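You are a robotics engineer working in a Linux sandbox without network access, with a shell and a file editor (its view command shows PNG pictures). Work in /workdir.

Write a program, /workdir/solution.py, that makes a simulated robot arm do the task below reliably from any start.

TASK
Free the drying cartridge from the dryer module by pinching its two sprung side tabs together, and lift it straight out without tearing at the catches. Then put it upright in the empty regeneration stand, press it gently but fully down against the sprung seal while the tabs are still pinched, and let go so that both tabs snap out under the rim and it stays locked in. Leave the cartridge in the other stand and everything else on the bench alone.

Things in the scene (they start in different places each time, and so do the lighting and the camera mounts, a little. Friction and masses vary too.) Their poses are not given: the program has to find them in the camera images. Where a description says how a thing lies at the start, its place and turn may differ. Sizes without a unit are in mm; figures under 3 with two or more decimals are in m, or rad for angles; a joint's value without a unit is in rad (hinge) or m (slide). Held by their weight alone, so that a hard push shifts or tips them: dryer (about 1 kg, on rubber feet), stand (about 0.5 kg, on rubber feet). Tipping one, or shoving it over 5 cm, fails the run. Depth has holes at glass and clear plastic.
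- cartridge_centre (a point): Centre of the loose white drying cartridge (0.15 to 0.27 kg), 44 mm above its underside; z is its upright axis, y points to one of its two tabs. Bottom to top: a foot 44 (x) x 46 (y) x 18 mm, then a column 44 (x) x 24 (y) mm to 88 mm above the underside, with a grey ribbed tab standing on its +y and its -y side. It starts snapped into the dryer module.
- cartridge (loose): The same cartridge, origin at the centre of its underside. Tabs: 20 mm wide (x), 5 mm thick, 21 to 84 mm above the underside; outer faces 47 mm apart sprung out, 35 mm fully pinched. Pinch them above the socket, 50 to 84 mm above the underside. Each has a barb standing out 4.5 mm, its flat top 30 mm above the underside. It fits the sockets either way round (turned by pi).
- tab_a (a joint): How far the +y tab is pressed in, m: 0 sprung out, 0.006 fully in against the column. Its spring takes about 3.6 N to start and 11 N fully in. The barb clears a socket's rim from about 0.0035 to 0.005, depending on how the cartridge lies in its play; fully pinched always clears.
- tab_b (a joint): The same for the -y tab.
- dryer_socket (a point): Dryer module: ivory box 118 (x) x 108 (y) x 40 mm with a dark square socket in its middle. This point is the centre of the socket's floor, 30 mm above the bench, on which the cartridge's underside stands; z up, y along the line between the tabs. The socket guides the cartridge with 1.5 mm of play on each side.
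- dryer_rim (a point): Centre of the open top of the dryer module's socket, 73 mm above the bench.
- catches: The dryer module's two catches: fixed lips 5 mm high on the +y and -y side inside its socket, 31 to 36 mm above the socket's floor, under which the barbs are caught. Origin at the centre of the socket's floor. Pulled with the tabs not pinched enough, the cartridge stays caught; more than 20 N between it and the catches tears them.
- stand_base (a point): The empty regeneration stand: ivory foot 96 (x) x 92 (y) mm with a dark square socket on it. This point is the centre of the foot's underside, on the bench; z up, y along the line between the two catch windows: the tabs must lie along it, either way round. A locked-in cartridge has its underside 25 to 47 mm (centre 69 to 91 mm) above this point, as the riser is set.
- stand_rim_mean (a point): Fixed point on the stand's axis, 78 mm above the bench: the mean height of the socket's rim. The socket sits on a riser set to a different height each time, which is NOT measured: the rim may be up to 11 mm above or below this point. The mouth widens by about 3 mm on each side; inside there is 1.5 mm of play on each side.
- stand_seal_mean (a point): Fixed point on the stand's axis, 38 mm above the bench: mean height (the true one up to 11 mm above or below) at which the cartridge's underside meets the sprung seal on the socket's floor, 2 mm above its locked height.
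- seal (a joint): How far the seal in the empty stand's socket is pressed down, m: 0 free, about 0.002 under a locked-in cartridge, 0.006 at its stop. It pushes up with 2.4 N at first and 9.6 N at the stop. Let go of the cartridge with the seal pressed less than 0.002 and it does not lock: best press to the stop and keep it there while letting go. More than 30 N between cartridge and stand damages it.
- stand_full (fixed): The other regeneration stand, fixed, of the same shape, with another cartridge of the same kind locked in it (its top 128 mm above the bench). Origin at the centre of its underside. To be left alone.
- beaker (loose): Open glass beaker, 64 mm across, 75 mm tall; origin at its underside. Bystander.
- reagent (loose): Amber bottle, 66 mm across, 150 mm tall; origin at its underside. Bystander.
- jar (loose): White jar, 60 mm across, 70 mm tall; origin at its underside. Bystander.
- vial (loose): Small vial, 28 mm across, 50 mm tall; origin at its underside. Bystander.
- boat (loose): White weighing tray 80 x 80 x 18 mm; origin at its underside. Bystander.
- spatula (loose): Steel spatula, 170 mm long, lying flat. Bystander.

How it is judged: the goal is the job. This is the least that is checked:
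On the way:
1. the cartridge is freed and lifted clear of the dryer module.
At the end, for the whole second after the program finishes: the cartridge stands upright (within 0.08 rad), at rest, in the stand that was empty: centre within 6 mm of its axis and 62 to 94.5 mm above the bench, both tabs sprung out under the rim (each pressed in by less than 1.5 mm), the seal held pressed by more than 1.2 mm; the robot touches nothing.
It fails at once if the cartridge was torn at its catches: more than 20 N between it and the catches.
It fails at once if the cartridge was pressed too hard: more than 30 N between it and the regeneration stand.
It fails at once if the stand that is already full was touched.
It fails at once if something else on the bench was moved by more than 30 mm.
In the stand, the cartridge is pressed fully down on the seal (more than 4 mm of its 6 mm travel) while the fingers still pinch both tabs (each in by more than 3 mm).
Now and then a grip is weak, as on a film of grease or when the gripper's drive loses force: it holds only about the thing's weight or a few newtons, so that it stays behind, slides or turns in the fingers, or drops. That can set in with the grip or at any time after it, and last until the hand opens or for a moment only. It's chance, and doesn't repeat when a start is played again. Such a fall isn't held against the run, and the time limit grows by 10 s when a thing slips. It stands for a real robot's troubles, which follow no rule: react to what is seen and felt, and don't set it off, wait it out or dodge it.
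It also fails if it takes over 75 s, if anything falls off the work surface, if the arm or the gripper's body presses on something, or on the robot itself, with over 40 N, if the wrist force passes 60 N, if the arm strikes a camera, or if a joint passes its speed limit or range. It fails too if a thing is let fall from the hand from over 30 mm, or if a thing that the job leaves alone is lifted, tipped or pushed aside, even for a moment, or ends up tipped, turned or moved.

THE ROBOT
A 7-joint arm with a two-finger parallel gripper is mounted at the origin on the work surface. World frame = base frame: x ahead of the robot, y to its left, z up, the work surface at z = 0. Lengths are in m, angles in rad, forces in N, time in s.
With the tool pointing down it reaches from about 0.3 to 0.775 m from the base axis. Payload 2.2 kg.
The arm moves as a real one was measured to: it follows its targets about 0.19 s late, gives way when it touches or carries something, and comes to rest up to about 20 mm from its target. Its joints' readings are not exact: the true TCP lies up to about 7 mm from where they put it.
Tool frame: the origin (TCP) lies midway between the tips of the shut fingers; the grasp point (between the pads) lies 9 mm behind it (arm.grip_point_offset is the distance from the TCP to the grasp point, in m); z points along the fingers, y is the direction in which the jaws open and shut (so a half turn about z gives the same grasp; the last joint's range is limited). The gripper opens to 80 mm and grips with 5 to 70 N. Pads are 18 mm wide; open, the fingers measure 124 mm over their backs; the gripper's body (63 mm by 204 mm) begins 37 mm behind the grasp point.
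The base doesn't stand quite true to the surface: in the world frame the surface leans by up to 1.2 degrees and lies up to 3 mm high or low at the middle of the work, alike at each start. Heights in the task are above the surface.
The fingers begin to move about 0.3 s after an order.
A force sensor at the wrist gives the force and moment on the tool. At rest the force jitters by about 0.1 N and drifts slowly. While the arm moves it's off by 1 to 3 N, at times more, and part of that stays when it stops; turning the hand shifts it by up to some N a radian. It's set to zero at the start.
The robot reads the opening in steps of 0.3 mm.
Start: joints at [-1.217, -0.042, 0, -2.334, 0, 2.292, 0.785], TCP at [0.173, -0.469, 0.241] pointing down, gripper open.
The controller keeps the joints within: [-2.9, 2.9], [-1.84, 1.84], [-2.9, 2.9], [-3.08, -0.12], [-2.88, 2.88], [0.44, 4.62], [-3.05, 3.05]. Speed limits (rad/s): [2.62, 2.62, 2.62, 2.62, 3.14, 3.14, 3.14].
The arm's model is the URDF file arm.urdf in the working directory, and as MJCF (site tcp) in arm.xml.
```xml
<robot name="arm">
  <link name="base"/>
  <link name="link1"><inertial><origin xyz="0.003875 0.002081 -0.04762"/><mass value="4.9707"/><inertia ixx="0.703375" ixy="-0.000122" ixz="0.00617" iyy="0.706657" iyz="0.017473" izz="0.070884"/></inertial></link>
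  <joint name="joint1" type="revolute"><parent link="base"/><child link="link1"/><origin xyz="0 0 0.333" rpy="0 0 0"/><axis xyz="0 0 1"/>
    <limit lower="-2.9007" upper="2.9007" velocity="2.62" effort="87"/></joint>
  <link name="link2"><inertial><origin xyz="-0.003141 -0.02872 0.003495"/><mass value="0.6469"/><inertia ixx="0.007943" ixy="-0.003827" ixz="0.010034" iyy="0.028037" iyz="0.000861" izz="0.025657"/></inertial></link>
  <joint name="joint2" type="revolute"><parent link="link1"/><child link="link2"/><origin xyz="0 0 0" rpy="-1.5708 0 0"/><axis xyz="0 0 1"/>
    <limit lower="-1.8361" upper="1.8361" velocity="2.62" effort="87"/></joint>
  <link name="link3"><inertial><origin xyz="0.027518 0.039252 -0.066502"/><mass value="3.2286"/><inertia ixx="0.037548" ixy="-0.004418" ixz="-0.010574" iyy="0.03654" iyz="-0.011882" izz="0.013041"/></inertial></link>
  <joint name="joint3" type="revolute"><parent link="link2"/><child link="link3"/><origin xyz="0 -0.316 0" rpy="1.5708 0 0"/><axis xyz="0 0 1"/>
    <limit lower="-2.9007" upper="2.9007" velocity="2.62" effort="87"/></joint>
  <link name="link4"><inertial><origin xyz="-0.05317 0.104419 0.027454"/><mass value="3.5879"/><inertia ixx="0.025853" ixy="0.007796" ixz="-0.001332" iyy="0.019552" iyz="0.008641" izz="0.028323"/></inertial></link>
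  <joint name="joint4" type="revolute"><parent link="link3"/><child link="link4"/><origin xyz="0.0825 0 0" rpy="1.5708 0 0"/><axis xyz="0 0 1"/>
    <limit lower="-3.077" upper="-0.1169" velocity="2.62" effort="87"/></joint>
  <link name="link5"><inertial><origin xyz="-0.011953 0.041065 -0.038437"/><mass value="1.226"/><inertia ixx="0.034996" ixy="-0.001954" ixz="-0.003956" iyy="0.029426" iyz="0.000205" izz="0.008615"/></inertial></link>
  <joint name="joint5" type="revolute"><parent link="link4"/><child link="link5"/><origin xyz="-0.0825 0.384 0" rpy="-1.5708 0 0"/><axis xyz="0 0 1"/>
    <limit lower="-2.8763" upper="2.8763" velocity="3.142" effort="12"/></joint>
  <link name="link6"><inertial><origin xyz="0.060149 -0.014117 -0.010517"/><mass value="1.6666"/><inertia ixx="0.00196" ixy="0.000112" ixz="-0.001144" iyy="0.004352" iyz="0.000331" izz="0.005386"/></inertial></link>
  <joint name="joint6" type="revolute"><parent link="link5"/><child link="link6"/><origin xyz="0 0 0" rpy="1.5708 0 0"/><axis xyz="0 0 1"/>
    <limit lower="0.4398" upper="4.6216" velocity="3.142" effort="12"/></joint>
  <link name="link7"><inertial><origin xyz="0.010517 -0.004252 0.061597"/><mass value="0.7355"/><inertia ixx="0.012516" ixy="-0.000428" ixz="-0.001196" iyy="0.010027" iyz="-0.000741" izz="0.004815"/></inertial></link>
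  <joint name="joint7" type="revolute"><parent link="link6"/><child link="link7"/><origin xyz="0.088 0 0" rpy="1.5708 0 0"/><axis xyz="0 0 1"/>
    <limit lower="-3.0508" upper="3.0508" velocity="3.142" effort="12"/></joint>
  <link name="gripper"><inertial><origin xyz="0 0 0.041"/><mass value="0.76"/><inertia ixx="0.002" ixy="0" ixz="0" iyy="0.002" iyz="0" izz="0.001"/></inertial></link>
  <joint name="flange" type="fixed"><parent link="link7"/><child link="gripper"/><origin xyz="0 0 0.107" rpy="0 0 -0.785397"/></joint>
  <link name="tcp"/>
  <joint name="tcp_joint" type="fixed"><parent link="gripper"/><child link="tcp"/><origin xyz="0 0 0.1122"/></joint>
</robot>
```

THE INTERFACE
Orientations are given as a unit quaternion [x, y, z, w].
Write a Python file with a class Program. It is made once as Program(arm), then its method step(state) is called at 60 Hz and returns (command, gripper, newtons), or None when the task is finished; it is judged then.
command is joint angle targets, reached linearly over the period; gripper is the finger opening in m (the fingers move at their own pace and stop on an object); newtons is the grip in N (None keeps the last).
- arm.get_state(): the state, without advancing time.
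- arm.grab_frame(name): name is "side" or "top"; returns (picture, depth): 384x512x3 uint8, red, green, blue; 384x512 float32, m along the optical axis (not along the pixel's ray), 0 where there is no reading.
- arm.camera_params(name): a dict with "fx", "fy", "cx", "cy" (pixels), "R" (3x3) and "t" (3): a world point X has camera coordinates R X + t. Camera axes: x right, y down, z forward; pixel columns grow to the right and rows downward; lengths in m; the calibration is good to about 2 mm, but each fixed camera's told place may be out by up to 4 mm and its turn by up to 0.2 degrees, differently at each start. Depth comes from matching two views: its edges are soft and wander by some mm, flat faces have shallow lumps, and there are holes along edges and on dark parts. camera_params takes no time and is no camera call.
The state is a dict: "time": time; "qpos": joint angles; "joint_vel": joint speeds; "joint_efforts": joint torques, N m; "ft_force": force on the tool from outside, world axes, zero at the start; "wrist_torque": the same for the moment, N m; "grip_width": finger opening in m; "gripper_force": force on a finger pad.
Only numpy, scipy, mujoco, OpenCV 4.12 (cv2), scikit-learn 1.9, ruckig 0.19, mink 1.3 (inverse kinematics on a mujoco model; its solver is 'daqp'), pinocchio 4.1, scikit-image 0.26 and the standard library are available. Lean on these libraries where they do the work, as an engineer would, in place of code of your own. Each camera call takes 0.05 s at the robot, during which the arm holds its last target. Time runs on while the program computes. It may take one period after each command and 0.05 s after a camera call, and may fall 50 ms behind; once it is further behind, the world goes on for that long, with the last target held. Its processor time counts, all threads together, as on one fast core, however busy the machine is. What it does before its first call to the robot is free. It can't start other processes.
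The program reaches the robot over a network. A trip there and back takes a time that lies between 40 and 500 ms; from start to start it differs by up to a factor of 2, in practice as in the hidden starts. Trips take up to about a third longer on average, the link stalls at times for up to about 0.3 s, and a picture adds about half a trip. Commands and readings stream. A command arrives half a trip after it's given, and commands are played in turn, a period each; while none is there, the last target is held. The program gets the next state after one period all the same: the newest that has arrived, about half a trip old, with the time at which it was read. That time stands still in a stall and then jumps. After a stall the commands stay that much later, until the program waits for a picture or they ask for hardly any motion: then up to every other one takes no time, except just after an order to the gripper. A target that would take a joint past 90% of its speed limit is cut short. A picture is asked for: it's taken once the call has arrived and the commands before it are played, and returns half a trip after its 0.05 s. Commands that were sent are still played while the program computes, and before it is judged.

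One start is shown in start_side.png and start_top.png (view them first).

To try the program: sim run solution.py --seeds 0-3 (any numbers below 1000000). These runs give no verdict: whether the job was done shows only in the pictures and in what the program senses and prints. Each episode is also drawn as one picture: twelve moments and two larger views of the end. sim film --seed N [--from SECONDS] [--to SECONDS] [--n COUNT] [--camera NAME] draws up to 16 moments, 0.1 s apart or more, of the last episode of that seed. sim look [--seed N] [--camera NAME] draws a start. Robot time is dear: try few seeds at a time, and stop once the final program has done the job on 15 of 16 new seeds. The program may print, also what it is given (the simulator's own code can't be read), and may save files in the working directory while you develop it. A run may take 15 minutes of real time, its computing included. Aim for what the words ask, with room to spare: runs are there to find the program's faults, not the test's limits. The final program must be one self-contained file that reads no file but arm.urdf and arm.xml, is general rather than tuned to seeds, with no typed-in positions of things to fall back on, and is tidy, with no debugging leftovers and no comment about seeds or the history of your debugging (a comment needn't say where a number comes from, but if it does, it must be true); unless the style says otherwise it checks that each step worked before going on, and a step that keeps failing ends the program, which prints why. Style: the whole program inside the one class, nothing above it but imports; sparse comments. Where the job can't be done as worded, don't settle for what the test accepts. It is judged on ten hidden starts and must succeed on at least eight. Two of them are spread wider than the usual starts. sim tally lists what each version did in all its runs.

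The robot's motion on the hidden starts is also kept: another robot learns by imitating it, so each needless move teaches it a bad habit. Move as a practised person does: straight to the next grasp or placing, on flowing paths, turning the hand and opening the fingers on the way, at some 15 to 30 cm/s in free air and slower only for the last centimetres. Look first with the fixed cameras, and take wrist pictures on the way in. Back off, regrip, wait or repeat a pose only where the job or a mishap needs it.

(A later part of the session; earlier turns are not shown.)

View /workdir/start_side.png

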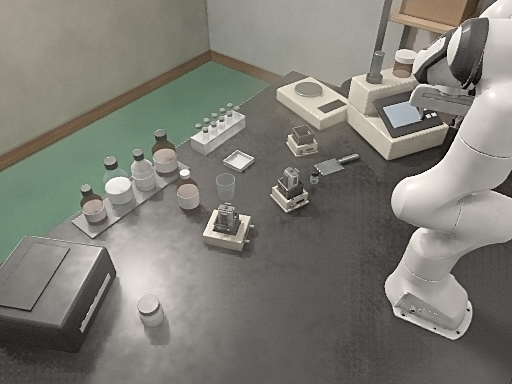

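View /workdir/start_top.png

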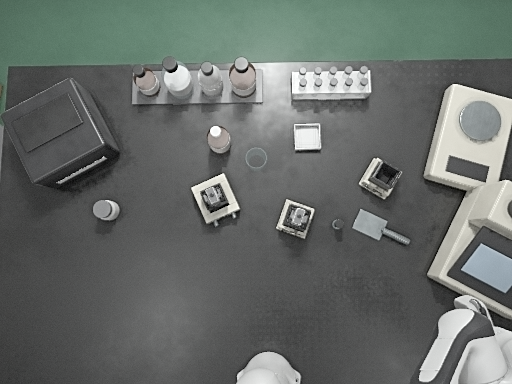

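```bash
cd /workdir && cat -n solution.py | sed -n 1,480p
```

```bash
cd /workdir && cat -n solution.py | sed -n 480,940p
```

```text
     1	from collections import deque, namedtuple
     2	from itertools import product
     3	
     4	import cv2
     5	import mink
     6	import mujoco
     7	import numpy as np
     8	from ruckig import InputParameter, OutputParameter, Ruckig, Synchronization
     9	from scipy import ndimage
    10	from scipy.optimize import least_squares
    11	from scipy.spatial.transform import Rotation
    12	
    13	
    14	class Program:
    15	    """Moves the drying cartridge from the dryer into the empty stand.
    16	
    17	    Poses are (x, y, z, yaw, pitch, roll) in the bench frame, whose z = 0 is the bench.
    18	    Shapes are boxes (x, y, size x, size y, bottom, top) in mm, listed bottom up.
    19	    """
    20	
    21	    class Failure(Exception):
    22	        """The job can't go on."""
    23	
    24	    class Mishap(Exception):
    25	        """The cartridge has to be let go, found and gripped again."""
    26	
    27	    # Where the cartridge stands: x, y and yaw for the arm and as the side camera has them, the heights
    28	    # of its underside and of the rim that it has to clear, and whether it only needs pressing home.
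    29	    Site = namedtuple("Site", "place seen base rim in_stand")
    30	
    31	    DT = 1 / 60
    32	
    33	    # The arm's servo and friction, estimated from its free motion.
    34	    JOINT_K = np.array([50, 45, 45, 28, 38, 36, 11.0])
    35	    JOINT_D = np.array([5.4, 8.4, 4.7, 5.4, 3, 3.4, 1.1])
    36	    TOOL_K = np.repeat([315, 13.0], 3)
    37	    TOOL_D = np.repeat([28, 1.7], 3)
    38	    FRICTION = np.array([0.88, 1.17, 0.6, 0.93, 0.8, 1.0, 0.44])
    39	    BIAS = np.array([-0.12, -0.6, 0, -0.4, 0.1, -0.2, 0.06])
    40	    SAG = 2.4
    41	
    42	    FREE_ELBOW = np.full(7, 0.002)
    43	    STILL_ELBOW = FREE_ELBOW * (1, 1, 15, 1, 1, 1, 1)
    44	
    45	    OPEN, SHUT = 0.076, 0.010
    46	    GRIP_FORCE = 40
    47	    FINGER_DELAY = 18
    48	    GRIP_HEIGHT = 0.071
    49	    WEIGHT = 2.1
    50	    PRESS_FORCE = 16
    51	    HOVER, CRUISE, HIGH = 0.026, 0.125, 0.22
    52	    SENSOR_TO_FOOT = 0.2
    53	    DRYER_FLOOR, DRYER_RIM = 0.030, 0.073
    54	    SEAL_DEPTH, STOP_DEPTH = 0.040, 0.046
    55	
    56	    SIDE_SHARE = np.array([0.3, 0.3, 0.1])
    57	    CELL = 0.004
    58	    MAP_CORNER = np.array([0.16, -0.68])
    59	    MAP_SIZE = (180, 340)
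    60	    FACES = np.array([np.roll([[s, -1, -s], [s, 1, -s], [s, 1, s], [s, -1, s]], axis, 1)
    61	                      for axis in range(3) for s in (-1, 1)])
    62	    DRYER = [(0, 0, 119, 109, 4, 40), (-59.5, 0, 0, 30, 19, 30), (0, 0, 71, 63, 40, 63), (0, 0, 60, 65, 63, 73),
    63	             (0, -21, 20, 5, 73, 114), (0, 0, 44, 24, 73, 118), (0, 21, 20, 5, 73, 114)]
    64	
    65	    def __init__(self, arm):
    66	        self.arm = arm
    67	        self.model = mujoco.MjModel.from_xml_path("arm.xml")
    68	        self.plan = mink.Configuration(self.model)
    69	        self.actual = mink.Configuration(self.model)
    70	        self.tool_task = mink.FrameTask("tcp", "site", 1.0, 1.0)
    71	        self.elbow_task = mink.PostureTask(self.model, self.STILL_ELBOW)
    72	        self.limits = [mink.ConfigurationLimit(self.model, min_distance_from_limits=0.06)]
    73	        self.level, self.upright = InputParameter(5), InputParameter(1)
    74	        self.level.synchronization = Synchronization.Phase
    75	        self.upright.max_acceleration, self.upright.max_jerk = [0.7], [4.0]
    76	        self.generators = [(Ruckig(n, self.DT), now, OutputParameter(n))
    77	                           for n, now in ((5, self.level), (1, self.upright))]
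    78	        self.width = self.OPEN
    79	        self.load = self.eased_load = 0.0
    80	        self.effort = np.zeros(7)
    81	        self.yielding = self.passive = False
    82	        self.forces = deque(maxlen=10)
    83	        self.tare = np.zeros(6)
    84	        self.state = self.ref = None
    85	        self.stale = self.refusals = self.bumps = 0
    86	        self.job = self.run()
    87	
    88	    def step(self, state):
    89	        self.stale = self.stale + 1 if self.state and state["time"] <= self.state["time"] else 0
    90	        self.sense(state)
    91	        # While feeling its way, the hand does not advance on readings that have stopped coming.
    92	        if self.stale > 1 and self.yielding and not self.passive:
    93	            return self.order
    94	        try:
    95	            next(self.job)
    96	            self.order = self.servo(), self.width, self.GRIP_FORCE
    97	        except StopIteration:
    98	            return None
    99	        except self.Failure as why:
   100	            print("Stopped:", why)
   101	            return None
   102	        return self.order
   103	
   104	    # ---- the job
   105	
   106	    def run(self):
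   107	        self.survey()
   108	        self.anchor()
   109	        self.home, self.shift = self.ref.copy(), (self.dryer_seen - self.dryer)[:2]
   110	        site = self.Site(self.dryer, self.dryer_seen, self.DRYER_FLOOR, self.DRYER_RIM, False)
   111	        for _ in range(5):
   112	            try:
   113	                if site is None:
   114	                    yield from self.let_go()
   115	                    site = yield from self.find_cartridge()
   116	                yield from self.reach(site)
   117	                yield from self.pinch(site)
   118	                if not site.in_stand:
   119	                    yield from self.extract(site.rim)
   120	                    yield from self.carry(site)
   121	                yield from self.insert(site.in_stand)
   122	                yield from self.press()
   123	                yield from self.release()
   124	                self.rise(self.rim + 0.085, 0.15)
   125	                yield from self.arrive()
   126	                yield from self.wait(0.2)
   127	                self.note("the cartridge is locked in the stand")
   128	                return
   129	            except self.Mishap as mishap:
   130	                site, trouble = None, str(mishap)
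   131	                self.note(trouble)
   132	                if self.bumps > 1:
   133	                    break
   134	        yield from self.let_go()
   135	        raise self.Failure(f"the job keeps failing; the last time, {trouble}")
   136	
   137	    def note(self, text):
   138	        print(f"{self.state['time']:.1f} s: {text}")
   139	
   140	    def holding(self):
   141	        return self.state["grip_width"] > 0.017
   142	
   143	    def pinched(self):
   144	        return 0.027 < self.state["grip_width"] < 0.036 and self.state["gripper_force"] > 11
   145	
   146	    def check_held(self):
   147	        if not self.holding():
   148	            raise self.Mishap("the cartridge is not in the fingers")
   149	
   150	    def underside(self):
   151	        return self.pose()[2] - self.held
   152	
   153	    def blocked(self, limit=6):
   154	        return self.force()[2] > limit and self.force(10)[2] > 0.75 * limit
   155	
   156	    def contact_side(self):
   157	        """Direction, from the cartridge's axis, in which its foot bears on something."""
   158	        wrench = self.force(6)
   159	        moment = wrench[3:] - np.cross((0, 0, -self.SENSOR_TO_FOOT), wrench[:3])
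   160	        return np.array([-moment[1], moment[0]]) / (np.linalg.norm(moment[:2]) + 1e-6)
   161	
   162	    def reach(self, site):
   163	        """Brings the open fingers down around the tabs of the upright cartridge."""
   164	        self.glide(*site.place[:2], self.nearest_turn(site.place))
   165	        self.rise(0.18, np.clip(0.3 * abs(self.ref[2] - 0.18) / (self.distance_left() + 0.05), 0.02, 0.15))
   166	        yield from self.wait(10, lambda: self.distance_left() < 0.05)
   167	        self.rise(max(site.base, self.DRYER_FLOOR) + 0.108, 0.15)
   168	        yield from self.wait(10, lambda: self.distance_left() < 0.006 and abs(self.ref[3] - self.goal[3]) < 0.03)
   169	        yield from self.straddle(site.base + self.GRIP_HEIGHT, 0.11)
   170	
   171	    def straddle(self, height, speed):
   172	        self.zero_force()
   173	        self.rise(height, speed)
   174	        yield from self.wait(10, lambda: self.ref[2] < height + 0.008 or self.blocked(8))
   175	        if self.blocked(8):
   176	            self.bumps += 1
   177	            raise self.Mishap("the fingers met something on the way down")
   178	
   179	    def close(self):
   180	        """Shuts the fingers, letting the arm be drawn to the middle of what they meet."""
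   181	        self.width = self.SHUT
   182	        yield from self.wait(1.5, lambda: self.state["grip_width"] < 0.062)
   183	        self.zero_force()
   184	        self.passive = self.yielding = True
   185	        firm = yield from self.wait(0.9, lambda: self.state["gripper_force"] > 0.9 * self.GRIP_FORCE)
   186	        self.anchor()
   187	        self.passive = False
   188	        self.check_held()
   189	        return firm
   190	
   191	    def open(self):
   192	        self.width = self.OPEN
   193	        if not (yield from self.wait(2, lambda: self.state["grip_width"] > self.OPEN - 0.004)):
   194	            raise self.Failure("the fingers do not open")
   195	
   196	    def pinch(self, site):
   197	        for _ in range(3):
   198	            if (yield from self.close()) and self.pinched():
   199	                self.held = self.pose()[2] - site.base
   200	                self.shift = site.seen[:2] - self.pose()[:2]
   201	                self.load = self.WEIGHT
   202	                return
   203	            self.note("the tabs are not pinched in")
   204	            wrong_sides = site.base == 0 and self.state["gripper_force"] > 0.9 * self.GRIP_FORCE
   205	            yield from self.open()
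   206	            if wrong_sides:
   207	                yield from self.let_go()
   208	                site.place[2] += np.pi / 2
   209	                yield from self.reach(site)
   210	        raise self.Mishap("the tabs would not pinch in")
   211	
   212	    def extract(self, rim):
   213	        """Lifts straight up until the foot is leaving the socket; sets it back down if it catches or slips."""
   214	        start = self.underside()
   215	        self.rise(self.held + self.CRUISE, 0.05)
   216	        for _ in range(240):
   217	            if self.underside() > start + 0.005:
   218	                self.rise(self.goal[2], 0.13)
   219	            if self.ref[2] - self.held > rim - 0.007 and self.underside() > start + 0.012:
   220	                self.yielding = False
   221	                return
   222	            if not self.pinched() or self.force()[2] < -9:
   223	                break
   224	            yield
   225	        self.anchor()
   226	        self.rise(self.held + start, 0.05)
   227	        yield from self.wait(2, lambda: self.underside() < start + 0.002 or self.force()[2] > 3 or not self.holding())
   228	        raise self.Mishap("the cartridge did not come out")
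   229	
   230	    def carry(self, site):
   231	        """Crosses to just above the stand, rising over anything tall in the way."""
   232	        self.glide(*self.stand[:2], self.nearest_turn(self.stand))
   233	        things = self.obstacles(0.06, site.place, self.stand)
   234	        while True:
   235	            self.check_held()
   236	            offsets, way = things[:, :2] - self.pose()[:2], self.goal[:2] - self.pose()[:2]
   237	            along = np.clip(offsets @ way / (way @ way + 1e-9), 0, 1)
   238	            in_way = np.linalg.norm(offsets - np.outer(along, way), axis=1) < 0.06
   239	            height = max(self.CRUISE if self.distance_left() > 0.08 else self.rim + self.HOVER,
   240	                         things[in_way, 2].max(initial=0) + 0.04)
   241	            self.rise(self.held + height, np.clip(4 * abs(self.held + height - self.ref[2]), 0.05, 0.15))
   242	            if self.arrived():
   243	                return
   244	            yield
   245	
   246	    def insert(self, inside):
   247	        """Lines the foot up with the socket by sight and lowers it to the seal; backs off and aims anew if stopped."""
   248	        nudge, stuck = np.zeros(2), False
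   249	        for _ in range(6):
   250	            if not inside:
   251	                self.aim(nudge)
   252	                self.rise(self.held + self.rim + 0.004, 0.04)
   253	                yield from self.wait(0.3)
   254	                self.zero_force()
   255	                yield from self.wait(1.0, lambda: self.blocked() or self.distance_left() < 1e-3
   256	                                     and np.linalg.norm(self.pose()[:2] - self.goal[:2]) < 0.0015)
   257	            yield from self.lower()
   258	            self.check_held()
   259	            height = self.underside() - self.rim
   260	            if height < -self.SEAL_DEPTH + 0.005:
   261	                self.stand[:2] = self.pose()[:2]
   262	                return
   263	            if height < -0.015:
   264	                if stuck or not self.pinched():
   265	                    raise self.Mishap("the cartridge stuck on its way into the stand")
   266	                stuck = True
   267	            self.note("the cartridge stopped short of the seal")
   268	            # Meeting the rim early means that the cartridge hangs lower than was thought.
   269	            self.held += max(height, 0)
   270	            if not inside:
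   271	                nudge -= np.interp(height, (-0.02, -0.01, 0, 0.003), (0.0015, 0.003, 0.003, 0)) * self.contact_side()
   272	            inside = False
   273	            self.anchor()
   274	            if height < -0.015:
   275	                yield from self.extract(self.rim)
   276	            self.yielding = False
   277	            self.rise(self.held + self.rim + 0.018, 0.1)
   278	            yield from self.arrive()
   279	        raise self.Failure("the cartridge does not go into the stand")
   280	
   281	    def lower(self):
   282	        """Goes down until the cartridge bears on something, pushing a little harder past the socket's inner edges."""
   283	        def stopped():
   284	            height = self.underside() - self.rim
   285	            firm = self.pinched() and -self.SEAL_DEPTH + 0.005 < height < -0.004
   286	            return self.blocked(10 if firm else 6) or height < -self.STOP_DEPTH - 0.008 or not self.holding()
   287	
   288	        self.yielding = True
   289	        self.rise(self.held + self.rim - self.STOP_DEPTH - 0.025, 0.035)
   290	        yield from self.wait(4, stopped)
   291	
   292	    def press(self):
   293	        """Builds the force up until the seal is at its stop, with the tabs still pinched."""
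   294	        stop = self.rim - self.STOP_DEPTH
   295	        depths = deque(maxlen=10)
   296	        self.anchor(keep_effort=True)
   297	        self.passive = True
   298	        self.load = self.WEIGHT - self.PRESS_FORCE
   299	        for tick in range(180):
   300	            if not self.pinched() or self.underside() < stop - 0.008:
   301	                raise self.Mishap("the grip slipped in the stand")
   302	            if not self.stale:
   303	                if tick > 18:
   304	                    self.load = max(self.load - 0.055 * (self.PRESS_FORCE - self.force()[2]), -22)
   305	                depths.append(self.underside())
   306	                if self.force(10)[2] > self.PRESS_FORCE - 2.5 and len(depths) == 10 and np.ptp(depths) < 3e-4:
   307	                    if self.underside() < stop + 0.007:
   308	                        return
   309	                    break
   310	            yield
   311	        raise self.Mishap("the cartridge did not go down to the seal's stop")
   312	
   313	    def release(self):
   314	        """Opens the fingers under load, and feels whether the tabs follow them all the way out."""
   315	        self.width = 0.066
   316	        self.load = max(self.load, self.WEIGHT - self.PRESS_FORCE)
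   317	        springs = []
   318	        for tick in range(120):
   319	            if tick == self.FINGER_DELAY:
   320	                self.load, self.yielding = 0.0, False
   321	            width = self.state["grip_width"]
   322	            if 0.041 < width < 0.046:
   323	                springs.append(self.state["gripper_force"] / np.interp(width, (0.035, 0.047), (11, 3.6)))
   324	            if width > 0.056:
   325	                break
   326	            yield
   327	        else:
   328	            raise self.Failure("the fingers do not open")
   329	        self.anchor()
   330	        self.passive = False
   331	        if springs and np.median(springs) < 0.7:
   332	            self.refusals += 1
   333	            raise self.Mishap("the tabs did not snap out")
   334	
   335	    # ---- after a mishap
   336	
   337	    def let_go(self):
   338	        drift = np.array(self.level.current_velocity)
   339	        if np.linalg.norm(drift[:2]) > 0.03:
   340	            self.glide(*(np.delete(self.ref, 2) + 0.4 * drift))
   341	        else:
   342	            self.anchor()
   343	        self.passive = self.yielding = False
   344	        self.load = 0.0
   345	        yield from self.open()
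   346	        self.rise(self.HIGH, 0.15)
   347	        yield from self.arrive()
   348	
   349	    def find_cartridge(self):
   350	        """Looks in both sockets, then on the bench, and stands the cartridge up if it lies there."""
   351	        if site := self.look_in_sockets(*self.snap("side")):
   352	            return site
   353	        yield from self.pass_through(self.home)
   354	        yield from self.arrive()
   355	        site, lying = self.look_again()
   356	        self.elbow_task.set_cost(self.FREE_ELBOW)
   357	        for _ in range(2):
   358	            if not site:
   359	                site, lying = yield from self.stand_up(lying)
   360	        self.elbow_task.set_cost(self.STILL_ELBOW)
   361	        if not site:
   362	            raise self.Failure("there is no room to stand the cartridge up")
   363	        return site
   364	
   365	    def route(self, pose):
   366	        """Level hand high above a pose, then leaning, then down."""
   367	        return [np.r_[pose[:2], self.HIGH, pose[3], 0, 0], np.r_[pose[:2], self.HIGH, pose[3:]], pose]
   368	
   369	    def plan_stand_up(self, place):
   370	        """A grip on the lying cartridge with the hand leaning one way, and a set-down with it leaning the other.
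   371	
   372	        Where the hand can't lean, the cartridge is only moved into the open, still lying.
   373	        """
   374	        things = self.obstacles(0.015)
   375	        ring = [0.38 * np.array([np.cos(bearing), np.sin(bearing)]) for bearing in np.arange(-0.6, 1.1, 0.1)]
   376	        spots = sorted((spot for spot in ring if np.linalg.norm(things[:, :2] - spot, axis=1).min() > 0.1),
   377	                       key=lambda spot: np.linalg.norm(spot - place[:2]))
   378	        for lean, half_turns in product((0.5, 0.78, 0), (0, 1, -1, 2)):
   379	            side = (-1) ** half_turns
   380	            grip = np.r_[place[:2] + 0.02 * self.standing(place)[1][:2, 0], 0.025,
   381	                         place[2] + np.pi * half_turns, side * lean, 0]
   382	            height, twist, pitch = (0.064, 1.5 + 1.1 * side, side * (lean - np.pi / 2)) if lean else (0.025, 1.5, 0)
   383	            drops = (np.r_[spot, height, np.arctan2(spot[1], spot[0]) + twist, pitch, 0] for spot in spots)
   384	            drop = next(filter(self.has_room, drops), None)
   385	            if drop is not None and self.has_room(grip) and self.reachable(
   386	                    self.route(grip) + self.route(grip)[1::-1] + self.route(drop)):
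   387	                return grip, drop
   388	        raise self.Failure("the fallen cartridge is out of reach or too close to other things")
   389	
   390	    def stand_up(self, place):
   391	        """Returns the cartridge's new site, or else where it now lies."""
   392	        grip, drop = self.plan_stand_up(place)
   393	        yield from self.pass_through(*self.route(grip)[:2], grip + (0, 0, 0.04, 0, 0, 0))
   394	        yield from self.straddle(grip[2], 0.06)
   395	        yield from self.close()
   396	        across_tabs = self.pinched()
   397	        self.load, self.yielding = self.WEIGHT, False
   398	        yield from self.pass_through(*self.route(grip)[1::-1], *self.route(drop)[:2], drop + (0, 0, 0.03, 0, 0, 0))
   399	        yield from self.arrive()
   400	        self.check_held()
   401	        self.zero_force()
   402	        self.rise(drop[2] - 0.02, 0.035)
   403	        yield from self.wait(2.5, lambda: self.blocked(4))
   404	        yield from self.let_go()
   405	        yield from self.pass_through(self.route(drop)[0])
   406	        if drop[4] == 0:
   407	            heading = place[2] + drop[3] - grip[3]
   408	            return None, np.r_[drop[:2] - 0.02 * np.array([np.cos(heading), np.sin(heading)]), heading]
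   409	        yield from self.arrive()
   410	        place = np.r_[drop[:2], drop[3] + (0 if across_tabs else np.pi / 2)]
   411	        shape = self.cartridge_shape("side", *self.standing(place), 21)
   412	        seen = self.refine("side", self.snap("side")[0], shape, place + np.r_[self.shift, 0], 7)
   413	        place[:2] = (place[:2] + seen[:2] - self.shift) / 2
   414	        return self.Site(place, seen, 0.0, 0.085, False), None
   415	
   416	    def pass_through(self, *poses):
   417	        for pose in poses:
   418	            self.glide(*np.delete(pose, 2))
   419	            self.rise(pose[2], 0.15)
   420	            yield from self.wait(10, lambda: (np.abs(self.goal - self.ref) < (0.02, 0.02, 0.02, 0.1, 0.1, 0.1)).all())
   421	
   422	    def obstacles(self, above, *excepted):
   423	        """Cells of the height map (x, y, top) higher than a level, apart from those around some places."""
   424	        cells = np.argwhere(self.heights > above)
   425	        things = np.c_[cells * self.CELL + self.MAP_CORNER, self.heights[tuple(cells.T)]]
   426	        for place in excepted:
   427	            things = things[np.linalg.norm(things[:, :2] - place[:2], axis=1) > 0.065]
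   428	        return things
   429	
   430	    def has_room(self, pose):
   431	        """Whether the open fingers, the gripper's body and the wrist are clear of the things on the bench."""
   432	        things = self.obstacles(0.015)
   433	        columns = np.concatenate([things * (1, 1, share) for share in (0.3, 0.6, 1.0)])
   434	        x, y, z = ((columns - pose[:3]) @ Rotation.from_euler("ZYX", pose[3:]).as_matrix()).T
   435	        fingers = (np.abs(x) < 0.01) & (np.abs(y) < 0.052) & (z > -0.008) & (z < 0.04)
   436	        body = (np.abs(x) < 0.028) & (np.abs(y) < 0.1) & (z > 0.038) & (z < 0.11)
   437	        wrist = (np.hypot(x, y) < 0.07) & (z > 0.1) & (z < 0.3)
   438	        return np.sum(fingers | body | wrist) < 6
   439	
   440	    # ---- motion
   441	
   442	    def sense(self, state):
   443	        self.state = state
   444	        self.forces.append(np.r_[state["ft_force"], state["wrist_torque"]])
   445	        self.actual.update(state["qpos"])
   446	
   447	    def pose(self):
   448	        """Measured pose of the grasp point."""
   449	        tool = self.to_bench @ self.actual.get_transform_frame_to_world("tcp", "site").as_matrix()
   450	        point = tool[:3, 3] - self.arm.grip_point_offset * tool[:3, 2]
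   451	        angles = Rotation.from_matrix(tool[:3, :3] * (1, -1, -1)).as_euler("ZYX")
   452	        if self.ref is not None:
   453	            angles[0] = np.unwrap([self.ref[3], angles[0]])[1]
   454	        return np.r_[point, angles]
   455	
   456	    def force(self, samples=4):
   457	        return np.mean(list(self.forces)[-samples:], axis=0) - self.tare
   458	
   459	    def zero_force(self):
   460	        self.tare = np.mean(self.forces, axis=0)
   461	
   462	    def nearest_turn(self, place):
   463	        """Of the yaws that suit a place, the one nearest the hand's that the last joint allows."""
   464	        yaws = place[2] + np.pi * np.arange(-3, 4)
   465	        yaws = yaws[np.abs(np.arctan2(place[1], place[0]) + np.pi / 4 - yaws) < 2.6]
   466	        return yaws[np.argmin(np.abs(yaws - self.ref[3]))]
   467	
   468	    def follow(self, joints, pose):
   469	        """Moves a joint configuration one step toward a pose; returns the joint speeds and the error left."""
   470	        tool = np.eye(4)
   471	        tool[:3, :3] = Rotation.from_euler("ZYX", pose[3:]).as_matrix() * (1, -1, -1)
   472	        tool[:3, 3] = pose[:3] + self.arm.grip_point_offset * tool[:3, 2]
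   473	        # A path that cuts close to the base is bowed smoothly out to 0.3 m.
   474	        radius = np.linalg.norm(pose[:2])
   475	        inner = np.clip(radius, 0.26, 0.34)
   476	        tool[:2, 3] += pose[:2] / radius * (max(inner - radius, 0) + (0.34 - inner) ** 2 / 0.16)
   477	        self.tool_task.set_target(mink.SE3.from_matrix(self.to_world @ tool))
   478	        posture = joints.q
   479	        posture[2] -= np.clip(0.05 * posture[2], -0.008, 0.008)
   480	        self.elbow_task.set_target(posture)
```

```text
   480	        self.elbow_task.set_target(posture)
   481	        velocity = mink.solve_ik(joints, [self.tool_task, self.elbow_task], self.DT, "daqp", limits=self.limits)
   482	        joints.integrate_inplace(velocity, self.DT)
   483	        return velocity, np.linalg.norm(self.tool_task.compute_error(joints))
   484	
   485	    def reachable(self, poses):
   486	        joints = mink.Configuration(self.model, self.plan.q)
   487	        for start, end in zip([self.ref] + poses, poses):
   488	            for pose in np.linspace(start, end, 2 + int(np.abs((end - start) * (4, 4, 4, 1, 1, 1)).max() / 0.04)):
   489	                velocity, error = self.follow(joints, pose)
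   490	                if error > 0.004 or np.abs(velocity).max() * self.DT > 0.1:
   491	                    return False
   492	        return True
   493	
   494	    def anchor(self, keep_effort=False):
   495	        """Restarts the reference at rest where the hand is now."""
   496	        self.ref, self.goal = self.pose(), self.pose()
   497	        for now, position in ((self.level, np.delete(self.ref, 2)), (self.upright, self.ref[[2]])):
   498	            now.current_position = position
   499	            now.current_velocity = now.current_acceleration = np.zeros(len(position))
   500	        self.glide(*np.delete(self.ref, 2))
   501	        self.rise(self.ref[2], 0.1)
   502	        self.plan.update(self.state["qpos"])
   503	        self.trail = deque([self.plan.q] * 60, maxlen=60)
   504	        self.trim = self.effort * keep_effort
   505	        self.boost, self.speed, self.give = np.zeros(7), np.zeros(7), np.zeros(2)
   506	
   507	    def glide(self, x, y, yaw, pitch=0.0, roll=0.0):
   508	        self.goal[[0, 1, 3, 4, 5]] = self.level.target_position = x, y, yaw, pitch, roll
   509	        way = np.abs(self.goal[:2] - self.ref[:2]) + 1e-3
   510	        share = np.maximum(way / np.linalg.norm(way), 0.3)
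   511	        self.level.max_velocity = [*(0.28 * share), 1.2, 0.8, 0.8]
   512	        self.level.max_acceleration = [*(0.55 * share), 2.5, 2.0, 2.0]
   513	        self.level.max_jerk = [*(2.0 * share), 10, 8, 8]
   514	
   515	    def rise(self, z, speed):
   516	        self.goal[2] = z
   517	        self.upright.target_position, self.upright.max_velocity = [z], [speed]
   518	
   519	    def distance_left(self):
   520	        return np.linalg.norm(self.goal[:2] - self.ref[:2])
   521	
   522	    def arrived(self):
   523	        return np.abs(self.goal - self.ref).max() < 1e-5
   524	
   525	    def arrive(self):
   526	        yield from self.wait(10, self.arrived)
   527	
   528	    def wait(self, seconds, until=lambda: False):
   529	        for _ in range(round(seconds / self.DT)):
   530	            if until():
   531	                return True
   532	            yield
   533	        return until()
   534	
   535	    def servo(self):
   536	        """Advances the reference and returns joint targets that make up for the arm's lag, load and friction."""
   537	        for generator, now, after in self.generators:
   538	            generator.update(now, after)
   539	            after.pass_to_input(now)
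   540	        self.ref = np.insert(self.level.current_position, 2, self.upright.current_position)
   541	        if not self.yielding:
   542	            self.give *= 0.9
   543	        elif not self.stale:
   544	            push = self.force()[:2]
   545	            self.give += 0.006 * self.DT * np.clip(push - np.clip(push, -0.9, 0.9), -3, 3)
   546	            self.give = np.clip(self.give, -0.008, 0.008)
   547	        velocity, miss = self.follow(self.plan, self.ref + np.r_[self.give, 0, 0, 0, 0])
   548	        if miss > 0.01:
   549	            raise self.Failure("the next pose is out of the arm's reach")
   550	        self.trail.append(self.plan.q)
   551	        acceleration = np.clip(0.5 * (velocity - self.speed) / self.DT, -3, 3)
   552	        self.speed += 0.5 * (velocity - self.speed)
   553	
   554	        jac, inertia = np.zeros((6, 7)), np.zeros(7)
   555	        mujoco.mj_forward(self.model, self.plan.data)
   556	        mujoco.mj_jacSite(self.model, self.plan.data, jac[:3], jac[3:], 0)
   557	        mujoco.mj_mulM(self.model, self.plan.data, inertia, acceleration)
   558	        stiffness = np.diag(self.JOINT_K) + jac.T * self.TOOL_K @ jac
   559	        damping = np.diag(self.JOINT_D) + jac.T * self.TOOL_D @ jac
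   560	
   561	        # The readings come late, so they are compared with the nearest of the references due about now.
   562	        errors = np.array(self.trail)[-self.lag - 12:-self.lag + 2] - self.state["qpos"]
   563	        error = errors[np.argmin(np.linalg.norm(errors @ jac[:3].T, axis=1))]
   564	        ease = 0.12
   565	        if self.passive:
   566	            self.boost *= 1 - ease
   567	            self.trim *= 1 - ease
   568	        elif not self.stale:
   569	            self.boost += 0.25 * (0.9 * self.FRICTION * np.tanh((self.speed + 3 * error) / 0.008) - self.boost)
   570	            calm = np.exp(-np.linalg.norm(jac[:3] @ self.speed) / 0.1)
   571	            self.trim += 1.5 * calm * self.DT * stiffness @ np.clip(error, -0.01, 0.01)
   572	            self.trim = np.clip(self.trim, -self.FRICTION, self.FRICTION)
   573	        self.eased_load += (0.25 if self.load >= 0 else ease) * (self.load - self.eased_load)
   574	        drive = inertia + damping @ self.speed + self.boost + self.trim
   575	        self.effort = drive + stiffness @ (self.plan.q - self.state["qpos"])
   576	        carried = self.BIAS + (self.SAG + self.eased_load) * self.to_world[:3, 2] @ jac[:3]
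   577	        return self.plan.q + np.linalg.solve(stiffness, drive + carried)
   578	
   579	    # ---- sight
   580	
   581	    @staticmethod
   582	    def stand_shape(rim):
   583	        return [(0, 0, 96, 92, -2.5, 4), (0, 0, 85, 84, 4, 39.5), (-42.5, -12, 0, 28, 14.5, 24.5),
   584	                (0, 0, 65, 64, 39.5, rim - 5), (0, 0, 63, 66, rim - 5, rim), (0, 0, 51, 53, rim, rim)]
   585	
   586	    def snap(self, name):
   587	        picture, depth = self.arm.grab_frame(name)
   588	        self.sense(self.arm.get_state())
   589	        return cv2.GaussianBlur(picture.astype(np.float32).mean(axis=2), (0, 0), 0.6), depth
   590	
   591	    @staticmethod
   592	    def cloud(camera, depth):
   593	        v, u = np.nonzero(depth)
   594	        rays = np.c_[(u - camera["cx"]) / camera["fx"], (v - camera["cy"]) / camera["fy"], np.ones(len(u))]
   595	        return (rays * depth[v, u, None] - camera["t"]) @ camera["R"]
   596	
   597	    @staticmethod
   598	    def project(camera, points):
   599	        local = points @ camera["R"].T + camera["t"]
   600	        return local[..., :2] / local[..., 2:] * (camera["fx"], camera["fy"]) + (camera["cx"], camera["cy"])
   601	
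   602	    def find_bench(self, depths):
   603	        planes = []
   604	        for name, depth in depths.items():
   605	            points = self.cloud(self.arm.camera_params(name), depth)[::7]
   606	            points = points[(np.abs(points - (0.475, 0, 0)) < (0.275, 0.45, 0.03)).all(axis=1)]
   607	            terms = np.c_[points[:, :2], np.ones(len(points))]
   608	            keep = np.ones(len(points), bool)
   609	            for limit in (0.015, 0.01, 0.008, 0.008):
   610	                plane = np.linalg.lstsq(terms[keep], points[keep, 2])[0]
   611	                keep = np.abs(terms @ plane - points[:, 2]) < limit
   612	            planes.append(plane)
   613	        slope_x, slope_y, height = np.mean(planes, axis=0)
   614	        self.to_world = np.eye(4)
   615	        self.to_world[:3, :3] = Rotation.from_rotvec([slope_y, -slope_x, 0]).as_matrix()
   616	        self.to_world[2, 3] = height
   617	        self.to_bench = np.linalg.inv(self.to_world)
   618	        self.cameras = {}
   619	        for name in depths:
   620	            camera = dict(self.arm.camera_params(name))
   621	            camera["t"] = camera["t"] + camera["R"] @ self.to_world[:3, 3]
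   622	            camera["R"] = camera["R"] @ self.to_world[:3, :3]
   623	            camera["eye"] = -camera["t"] @ camera["R"]
   624	            self.cameras[name] = camera
   625	
   626	    def height_map(self, depth):
   627	        points = self.cloud(self.cameras["top"], depth)
   628	        cells = np.round((points[:, :2] - self.MAP_CORNER) / self.CELL).astype(int)
   629	        inside = ((cells >= 0) & (cells < self.MAP_SIZE)).all(axis=1)
   630	        heights = np.full(self.MAP_SIZE, -1, np.float32)
   631	        np.maximum.at(heights, tuple(cells[inside].T), points[inside, 2].astype(np.float32))
   632	        nearest = ndimage.distance_transform_edt(heights < -0.05, return_distances=False, return_indices=True)
   633	        return heights[tuple(nearest)]
   634	
   635	    def locate(self, heights, boxes, radius, what):
   636	        """Best match of a shape in the height map: x, y, and yaw up to a quarter turn."""
   637	        u, v = np.mgrid[-radius:radius + 1, -radius:radius + 1] * self.CELL * 1000
   638	        disc = (np.hypot(u, v) <= radius * self.CELL * 1000).astype(np.float32)
   639	        matches = []
   640	        for yaw in np.radians(np.arange(-45, 45, 7.5)):
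   641	            along, across = u * np.cos(yaw) + v * np.sin(yaw), v * np.cos(yaw) - u * np.sin(yaw)
   642	            template = np.zeros(u.shape, np.float32)
   643	            for x, y, size_x, size_y, _, top in boxes:
   644	                template[(np.abs(along - x) < size_x / 2 + 2) & (np.abs(across - y) < size_y / 2 + 2)] = top / 1000
   645	            misfit = cv2.matchTemplate(heights, cv2.GaussianBlur(template, (0, 0), 1.3), cv2.TM_SQDIFF, mask=disc)
   646	            best, _, (column, row), _ = cv2.minMaxLoc(misfit)
   647	            matches.append((best, *(self.MAP_CORNER + (np.array([row, column]) + radius) * self.CELL), yaw))
   648	        best, *place = min(matches)
   649	        if best / disc.sum() > 0.019 ** 2:
   650	            raise self.Failure(f"the {what} is not in sight")
   651	        return np.array(place)
   652	
   653	    def render(self, camera, boxes, origin, turn, pixels):
   654	        """How much of each pixel the background and each visible face cover."""
   655	        eye = 1000 * turn.T @ (camera["eye"] - origin)
   656	        layers = np.ones((1, len(pixels)), np.float32)
   657	        for x, y, size_x, size_y, bottom, top in boxes:
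   658	            centre, half = np.array([x, y, (bottom + top) / 2]), np.array([size_x, size_y, top - bottom]) / 2
   659	            seen = (np.outer(eye - centre, (-1, 1)) > half[:, None]) & (half[[1, 2, 0]] * half[[2, 0, 1]] > 0)[:, None]
   660	            quads = self.project(camera, (centre + self.FACES[seen.ravel()] * half) @ turn.T / 1000 + origin)
   661	            edges = quads[:, [1, 2, 3, 0]] - quads
   662	            normals = edges[..., ::-1] * (1.6, -1.6) / np.linalg.norm(edges, axis=-1, keepdims=True)
   663	            sides = np.tanh(np.float32(normals) @ pixels.T - np.float32(normals * quads).sum(axis=-1, keepdims=True))
   664	            cover = np.maximum(sides[:, :2] + sides[:, 2:], 0).prod(axis=1) / 4
   665	            layers = np.vstack([layers * np.maximum(1 - cover.sum(axis=0), 0), cover])
   666	        return layers
   667	
   668	    def region(self, name, boxes, origin, turn, margin):
   669	        corners = np.array([(x + i * size_x / 2, y + j * size_y / 2, z) for x, y, size_x, size_y, *ends in boxes
   670	                            for i, j, z in product((-1, 1), (-1, 1), ends)])
   671	        outline = np.int32(self.project(self.cameras[name], corners @ turn.T / 1000 + origin).round())
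   672	        mask = cv2.fillConvexPoly(np.zeros((384, 512), np.uint8), cv2.convexHull(outline), 1)
   673	        return cv2.dilate(mask, np.ones((2 * margin + 1,) * 2)) > 0
   674	
   675	    @staticmethod
   676	    def misfit(layers, values):
   677	        """Robust residuals of a picture against a rendering, each face given its best brightness."""
   678	        weights = np.ones_like(values)
   679	        for _ in range(3):
   680	            weighted = layers * weights
   681	            shades = np.linalg.solve(weighted @ layers.T + 0.05 * np.eye(len(layers)), weighted @ values + 0.025)
   682	            rest = (values - np.float32(shades) @ layers) / 0.12
   683	            weights = 1 / (1 + rest ** 2)
   684	        return np.sign(rest) * np.sqrt(np.log1p(rest ** 2))
   685	
   686	    @staticmethod
   687	    def total(residuals):
   688	        return residuals @ residuals
   689	
   690	    @staticmethod
   691	    def descend(residuals, starts, rounds):
   692	        """Least squares over parameters in mm and degrees, from the best of the starts."""
   693	        def slopes(p):
   694	            here = residuals(p)
   695	            return np.array([(residuals(p + 0.4 * step) - here) / 0.4 for step in np.eye(len(p))], float).T
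   696	        start = min(starts, key=lambda p: np.linalg.norm(residuals(p)))
   697	        return least_squares(lambda p: np.float64(residuals(p)), start, slopes, max_nfev=rounds, ftol=2e-3).x
   698	
   699	    def scorer(self, name, picture, mask, backdrop=None):
   700	        """A function that gives the residuals of a placed shape against the masked part of a picture."""
   701	        pixels = np.float32(np.argwhere(mask)[:, ::-1])
   702	        scale = np.percentile(picture[mask], 93)
   703	        values, behind = picture[mask] / scale, None if backdrop is None else backdrop[mask] / scale
   704	
   705	        def residuals(boxes, origin, turn):
   706	            layers = self.render(self.cameras[name], boxes, origin, turn, pixels)
   707	            return self.misfit(layers if behind is None else np.vstack([layers, layers[0] * behind]), values)
   708	        return residuals
   709	
   710	    @staticmethod
   711	    def standing(place, height=0.0):
   712	        return np.r_[place[:2], height], Rotation.from_euler("z", place[2]).as_matrix()
   713	
   714	    def refine(self, name, picture, boxes, place, search=0):
   715	        """Fits x, y and yaw of an upright thing to one picture, starting from the best of a few shifts (mm)."""
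   716	        units = np.array([0.001, 0.001, np.pi / 180])
   717	        for margin, shifts in ((5, {-search, 0, search}), (3, {0})):
   718	            score = self.scorer(name, picture, self.region(name, boxes, *self.standing(place), margin))
   719	
   720	            def residuals(p):
   721	                return score(boxes, *self.standing(place + p * units))
   722	            starts = [np.array([x, y, 0.0]) for x, y in product(shifts, shifts)]
   723	            place = place + self.descend(residuals, starts, 6) * units
   724	        return place
   725	
   726	    @staticmethod
   727	    def quarter_turned(place):
   728	        """The other yaw that a square outline allows, with the front still on the robot's side."""
   729	        return place - (0, 0, np.copysign(np.pi / 2, place[2]))
   730	
   731	    def find_dryer(self, pictures):
   732	        rough = self.locate(self.heights, self.DRYER, 21, "dryer")
   733	        score = self.scorer("top", pictures["top"], self.region("top", self.DRYER, *self.standing(rough), 6))
   734	        fits = [self.refine("top", pictures["top"], self.DRYER, start)
   735	                for start in (rough, self.quarter_turned(rough))]
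   736	        top = min(fits, key=lambda place: self.total(score(self.DRYER, *self.standing(place))))
   737	        self.dryer_seen = self.refine("side", pictures["side"], self.DRYER, top, 7)
   738	        self.dryer = top + self.SIDE_SHARE * (self.dryer_seen - top)
   739	        self.side_offset = (self.dryer_seen - top)[:2]
   740	
   741	    def label_evidence(self, picture, depth, place):
   742	        """Positive if the stand's dark front label shows where this pose would have it, zero if hidden."""
   743	        origin, turn = self.standing(place)
   744	        camera = self.cameras["side"]
   745	        eye = turn.T @ (camera["eye"] - origin)
   746	        if -eye[0] < 0.28 * np.hypot(*eye[:2]):
   747	            return 0.0
   748	        label, plain = (np.array([(-42.5, y, z) for y in range(-22, -1, 4) for z in rows]) @ turn.T / 1000 + origin
   749	                        for rows in ((18, 21), (8, 32)))
   750	        at_label, at_plain = (self.project(camera, points).T[::-1] for points in (label, plain))
   751	        ranges = ndimage.map_coordinates(depth, at_label, order=0)
   752	        if np.mean((ranges > 0) & (ranges < (label @ camera["R"].T + camera["t"])[:, 2] - 0.04)) > 0.5:
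   753	            return 0.0
   754	        dark, light = (ndimage.map_coordinates(picture, at, order=1).mean() for at in (at_label, at_plain))
   755	        return 0.73 - dark / light
   756	
   757	    def find_stand(self, pictures, depths):
   758	        rough = self.locate(self.heights, self.stand_shape(78)[:-1] + [(0, 0, 44, 44, 0, 38)], 17, "empty stand")
   759	        points = self.cloud(self.cameras["top"], depths["top"])
   760	        out = np.abs((points - np.r_[rough[:2], 0]) @ self.standing(rough)[1])[:, :2].max(axis=1)
   761	        bench = np.median(points[(out > 0.06) & (out < 0.1) & (points[:, 2] < 0.015), 2])
   762	        # Soft depth edges make the thin rim read about 14 mm low.
   763	        guess = np.clip(1000 * (np.percentile(points[out < 0.04, 2], 90) - bench) + 14, 67, 89)
   764	        top = self.refine("top", pictures["top"], self.stand_shape(guess), rough)
   765	        side = self.refine("side", pictures["side"], self.stand_shape(guess), top + np.r_[self.side_offset, 0])
   766	        first, other = (self.label_evidence(pictures["side"], depths["side"], place) - 0.4 * max(abs(place[2]) - 0.6, 0)
   767	                        for place in (side, self.quarter_turned(side)))
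   768	        if other > first:
   769	            side = self.quarter_turned(side)
   770	            top = self.refine("top", pictures["top"], self.stand_shape(guess), np.r_[top[:2], side[2]])
   771	        mask = self.region("side", self.stand_shape(90), *self.standing(side), 2)
   772	        score = self.scorer("side", pictures["side"], mask)
   773	        rim = min(np.arange(65, 92), key=lambda rim: (
   774	            self.total(score(self.stand_shape(rim), *self.standing(side))) + 0.3 * (rim - guess) ** 2))
   775	        self.stand_seen = self.refine("side", pictures["side"], self.stand_shape(rim), side)
   776	        self.stand = top + self.SIDE_SHARE * (self.stand_seen - top)
   777	        self.rim = rim / 1000
   778	
   779	    def survey(self):
   780	        pictures, depths, times = {}, {}, [self.state["time"]]
   781	        for name in ("top", "side"):
   782	            pictures[name], depths[name] = self.snap(name)
   783	            times.append(self.state["time"])
   784	        self.lag = int(np.clip(np.diff(times).min() / self.DT + 2.5, 6, 40))
   785	        self.find_bench(depths)
   786	        self.heights = self.height_map(depths["top"])
   787	        self.find_dryer(pictures)
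   788	        self.find_stand(pictures, depths)
   789	        self.backdrops = {}
   790	        for name, place in (("top", self.dryer), ("side", self.dryer_seen)):
   791	            cartridge = self.region(name, [(0, 0, 44, 47, 73, 118)], *self.standing(place), 1)
   792	            self.backdrops[name] = np.where(cartridge, np.percentile(pictures[name][cartridge], 10), pictures[name])
   793	
   794	    def cartridge_shape(self, name, origin, turn, spread, lowest=0):
   795	        """The cartridge above a given level, ordered for a camera; `spread` is each tab's distance from the axis."""
   796	        eye = turn.T @ (self.cameras[name]["eye"] - origin)
   797	        near = np.copysign(spread, eye[1])
   798	        foot = [(0, 0, 44, 46, lowest, 18)] if lowest < 18 else []
   799	        upper = [(0, -near, 20, 5, max(21, lowest), 84), (0, 0, 44, 24, max(18, lowest), 88),
   800	                 (np.copysign(22, eye[0]), 0, 0, 13, max(50, lowest), 78), (0, near, 20, 5, max(21, lowest), 84)]
   801	        return foot + upper if eye[2] > 0.018 else upper + foot
   802	
   803	    def base_in_socket(self, picture, depth, place, rim):
   804	        """Height of the underside of a cartridge in a socket, by the side camera; None if there is none."""
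   805	        points = self.cloud(self.cameras["side"], depth)
   806	        inside = np.linalg.norm(points[:, :2] - place[:2], axis=1) < 0.03
   807	        if np.sum(inside & (points[:, 2] > rim + 0.012) & (points[:, 2] < rim + 0.08)) < 25:
   808	            return None
   809	        origin, turn = self.standing(place, rim)
   810	        mask = self.region("side", [(0, 0, 48, 48, 0, 80)], origin, turn, 1)
   811	        score = self.scorer("side", picture, mask, self.backdrops["side"])
   812	
   813	        def cost(sunk):
   814	            boxes = [(0, 0, 63, 66, sunk - 30, sunk)] + self.cartridge_shape("side", origin, turn, 20, sunk)
   815	            return self.total(score(boxes, origin - (0, 0, sunk / 1000), turn))
   816	        depths = np.arange(14, 51, 2)
   817	        costs = np.array([cost(sunk) for sunk in depths])
   818	        seated = (depths >= 40) & (depths <= 44)
   819	        return rim - depths[np.argmin(np.where(seated, 0.95, 1) * costs)] / 1000
   820	
   821	    def look_in_sockets(self, picture, depth):
   822	        base = self.base_in_socket(picture, depth, self.stand_seen, self.rim)
   823	        if base is not None:
   824	            site = self.Site(self.stand.copy(), self.stand_seen, base, self.rim, True)
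   825	            if self.refusals < 2:
   826	                return site
   827	            self.note("the catch windows must be on the stand's other two sides")
   828	            self.stand, self.stand_seen = self.quarter_turned(self.stand), self.quarter_turned(self.stand_seen)
   829	            self.refusals = 0
   830	            return site._replace(in_stand=False)
   831	        base = self.base_in_socket(picture, depth, self.dryer_seen, self.DRYER_RIM)
   832	        if base is not None:
   833	            base = base if base > self.DRYER_FLOOR + 0.006 else self.DRYER_FLOOR
   834	            return self.Site(self.dryer, self.dryer_seen, base, self.DRYER_RIM, False)
   835	        return None
   836	
   837	    def look_again(self):
   838	        """Finds the loose cartridge with the arm out of the way: its site if upright, else its centre and heading."""
   839	        (top, top_depth), (side, side_depth) = self.snap("top"), self.snap("side")
   840	        stand = self.stand_shape(1000 * self.rim)
   841	        self.stand_seen = self.refine("side", side, stand, self.stand_seen, 7)
   842	        self.stand = self.refine("top", top, stand, self.stand, 7)
   843	        if site := self.look_in_sockets(side, side_depth):
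   844	            return site, None
   845	        heights = self.height_map(top_depth)
   846	        risen = (heights - self.heights > 0.02) & (heights < 0.11)
   847	        blobs, count = ndimage.label(ndimage.binary_opening(risen, np.ones((7, 7))))
   848	        if not count:
   849	            raise self.Failure("the cartridge is nowhere in sight")
   850	        blob = blobs == 1 + np.argmax(np.bincount(blobs.ravel())[1:])
   851	        centre = np.argwhere(blob).mean(axis=0) * self.CELL + self.MAP_CORNER
   852	        upright = np.percentile(heights[blob], 90) > 0.068
   853	        rests = [(0.044, 0, 0)] if upright else [(0.022, 90, 0), (0.026, 94, 90)]
   854	
   855	        def placed(name, p, rest):
   856	            turn = Rotation.from_euler("ZYZ", (p[2], *rest[1:]), degrees=True).as_matrix()
   857	            origin = np.r_[centre + p[:2] / 1000, rest[0]] - 0.044 * turn[:, 2]
   858	            return self.cartridge_shape(name, origin, turn, 21), origin, turn
   859	
   860	        scores = {}
   861	        for name, picture in (("top", top), ("side", side)):
   862	            mask = self.region(name, [(0, 0, 105, 105, 0, 90 if upright else 50)], *self.standing([*centre, 0]), 1)
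   863	            scores[name] = self.scorer(name, picture, mask, self.backdrops[name])
   864	
   865	        def fit(name, rest, starts):
   866	            def residuals(p):
   867	                return scores[name](*placed(name, p, rest))
   868	            best = self.descend(residuals, starts, 8)
   869	            return best, self.total(residuals(best))
   870	
   871	        fits = []
   872	        for rest, quarter in product(rests, range(-180, 180, 90)):
   873	            found, cost = fit("top", rest, [np.array([0.0, 0, quarter + yaw]) for yaw in range(0, 90, 15)])
   874	            fits.append((cost, rest, found))
   875	        both = []
   876	        for cost, rest, found in sorted(fits, key=lambda entry: entry[0])[:4]:
   877	            seen, side_cost = fit("side", rest, [found + np.r_[1000 * self.side_offset, 0]])
   878	            both.append((cost + side_cost, found, seen))
   879	        _, found, seen = min(both, key=lambda entry: entry[0])
   880	        place, seen = (np.r_[centre + p[:2] / 1000, np.radians(p[2])] for p in (found, seen))
   881	        if not upright:
   882	            return None, place
   883	        if not self.has_room(np.r_[place[:2], self.GRIP_HEIGHT, place[2], 0, 0]):
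   884	            raise self.Failure("the fallen cartridge stands too close to other things")
   885	        return self.Site(place, seen, 0.0, 0.085, False), None
   886	
   887	    def spot(self, picture, origin, turn, expected):
   888	        """Fits the held cartridge in a side picture: its shift in x and y, and its pitch in the fingers."""
   889	        boxes = self.cartridge_shape("side", origin, turn, 15)
   890	        hand = [(0, 0, 50, 204, 99, 170), (0, 27, 22, 18, 58, 110), (0, -27, 22, 18, 58, 110)]
   891	        eye = self.cameras["side"]["eye"] - origin
   892	        toward = eye[:2] / np.linalg.norm(eye[:2])
   893	
   894	        def placed(p):
   895	            return origin + np.r_[p[:2], 0] / 1000, turn @ Rotation.from_euler("Y", p[2], degrees=True).as_matrix()
   896	
   897	        def residuals(bottom, top, margin, guess, pitch_weight):
   898	            mask = self.region("side", [(0, 0, 44, 46, bottom, 18), (0, 0, 44, 24, 0, top)], *placed(guess), margin)
   899	            for part in hand:
   900	                mask &= ~self.region("side", [part], *placed(guess), 1)
   901	            score = self.scorer("side", picture, mask, self.backdrops["side"])
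   902	
   903	            def of(p):
   904	                nearer = (p[:2] - 1000 * expected) @ toward
   905	                surprise = np.sign(nearer) * np.sqrt(45 * np.log1p(nearer ** 2 / 30))
   906	                return np.r_[score(boxes, *placed(p)), surprise, pitch_weight * p[2]]
   907	            return of
   908	
   909	        # A cartridge that has slid down in the fingers looks nearer to the camera.
   910	        starts = [np.r_[1000 * expected + a * toward + b * toward[::-1] * (1, -1), 0]
   911	                  for a, b in product(range(-6, 37, 6), range(-12, 13, 6))]
   912	        found = self.descend(residuals(-24, 35, 5, np.r_[1000 * expected, 0], 5), starts, 4)
   913	        found = self.descend(residuals(0, 80, 3, found, 0.3), [found], 8)
   914	        if abs(found[2]) < 5.5:
   915	            found = self.descend(residuals(0, 50, 3, found, 10), [found * (1, 1, 0)], 6)
   916	        return found[:2] / 1000, np.radians(found[2])
   917	
   918	    def aim(self, nudge):
   919	        """Sets the goal that puts the held cartridge upright over the socket."""
   920	        picture, _ = self.snap("side")
   921	        self.check_held()
   922	        pose = self.pose()
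   923	        turn = Rotation.from_euler("ZYX", pose[3:]).as_matrix()
   924	        origin = pose[:3] - self.held * turn[:, 2]
   925	        eye = self.cameras["side"]["eye"] - origin
   926	        toward = eye[:2] / np.linalg.norm(eye[:2])
   927	        shift, pitch = self.spot(picture, origin, turn, self.shift)
   928	        nearer = (shift - self.shift) @ toward
   929	        if nearer > 0.010:
   930	            self.note("the cartridge has slid down in the fingers")
   931	            shift -= nearer * toward
   932	            self.held += nearer * eye[2] / np.linalg.norm(eye[:2])
   933	        swing = -self.held * np.sin(pitch) * turn[:2, 0]
   934	        self.glide(*(self.stand_seen[:2] - shift + swing + nudge), self.nearest_turn(self.stand), -pitch)
```

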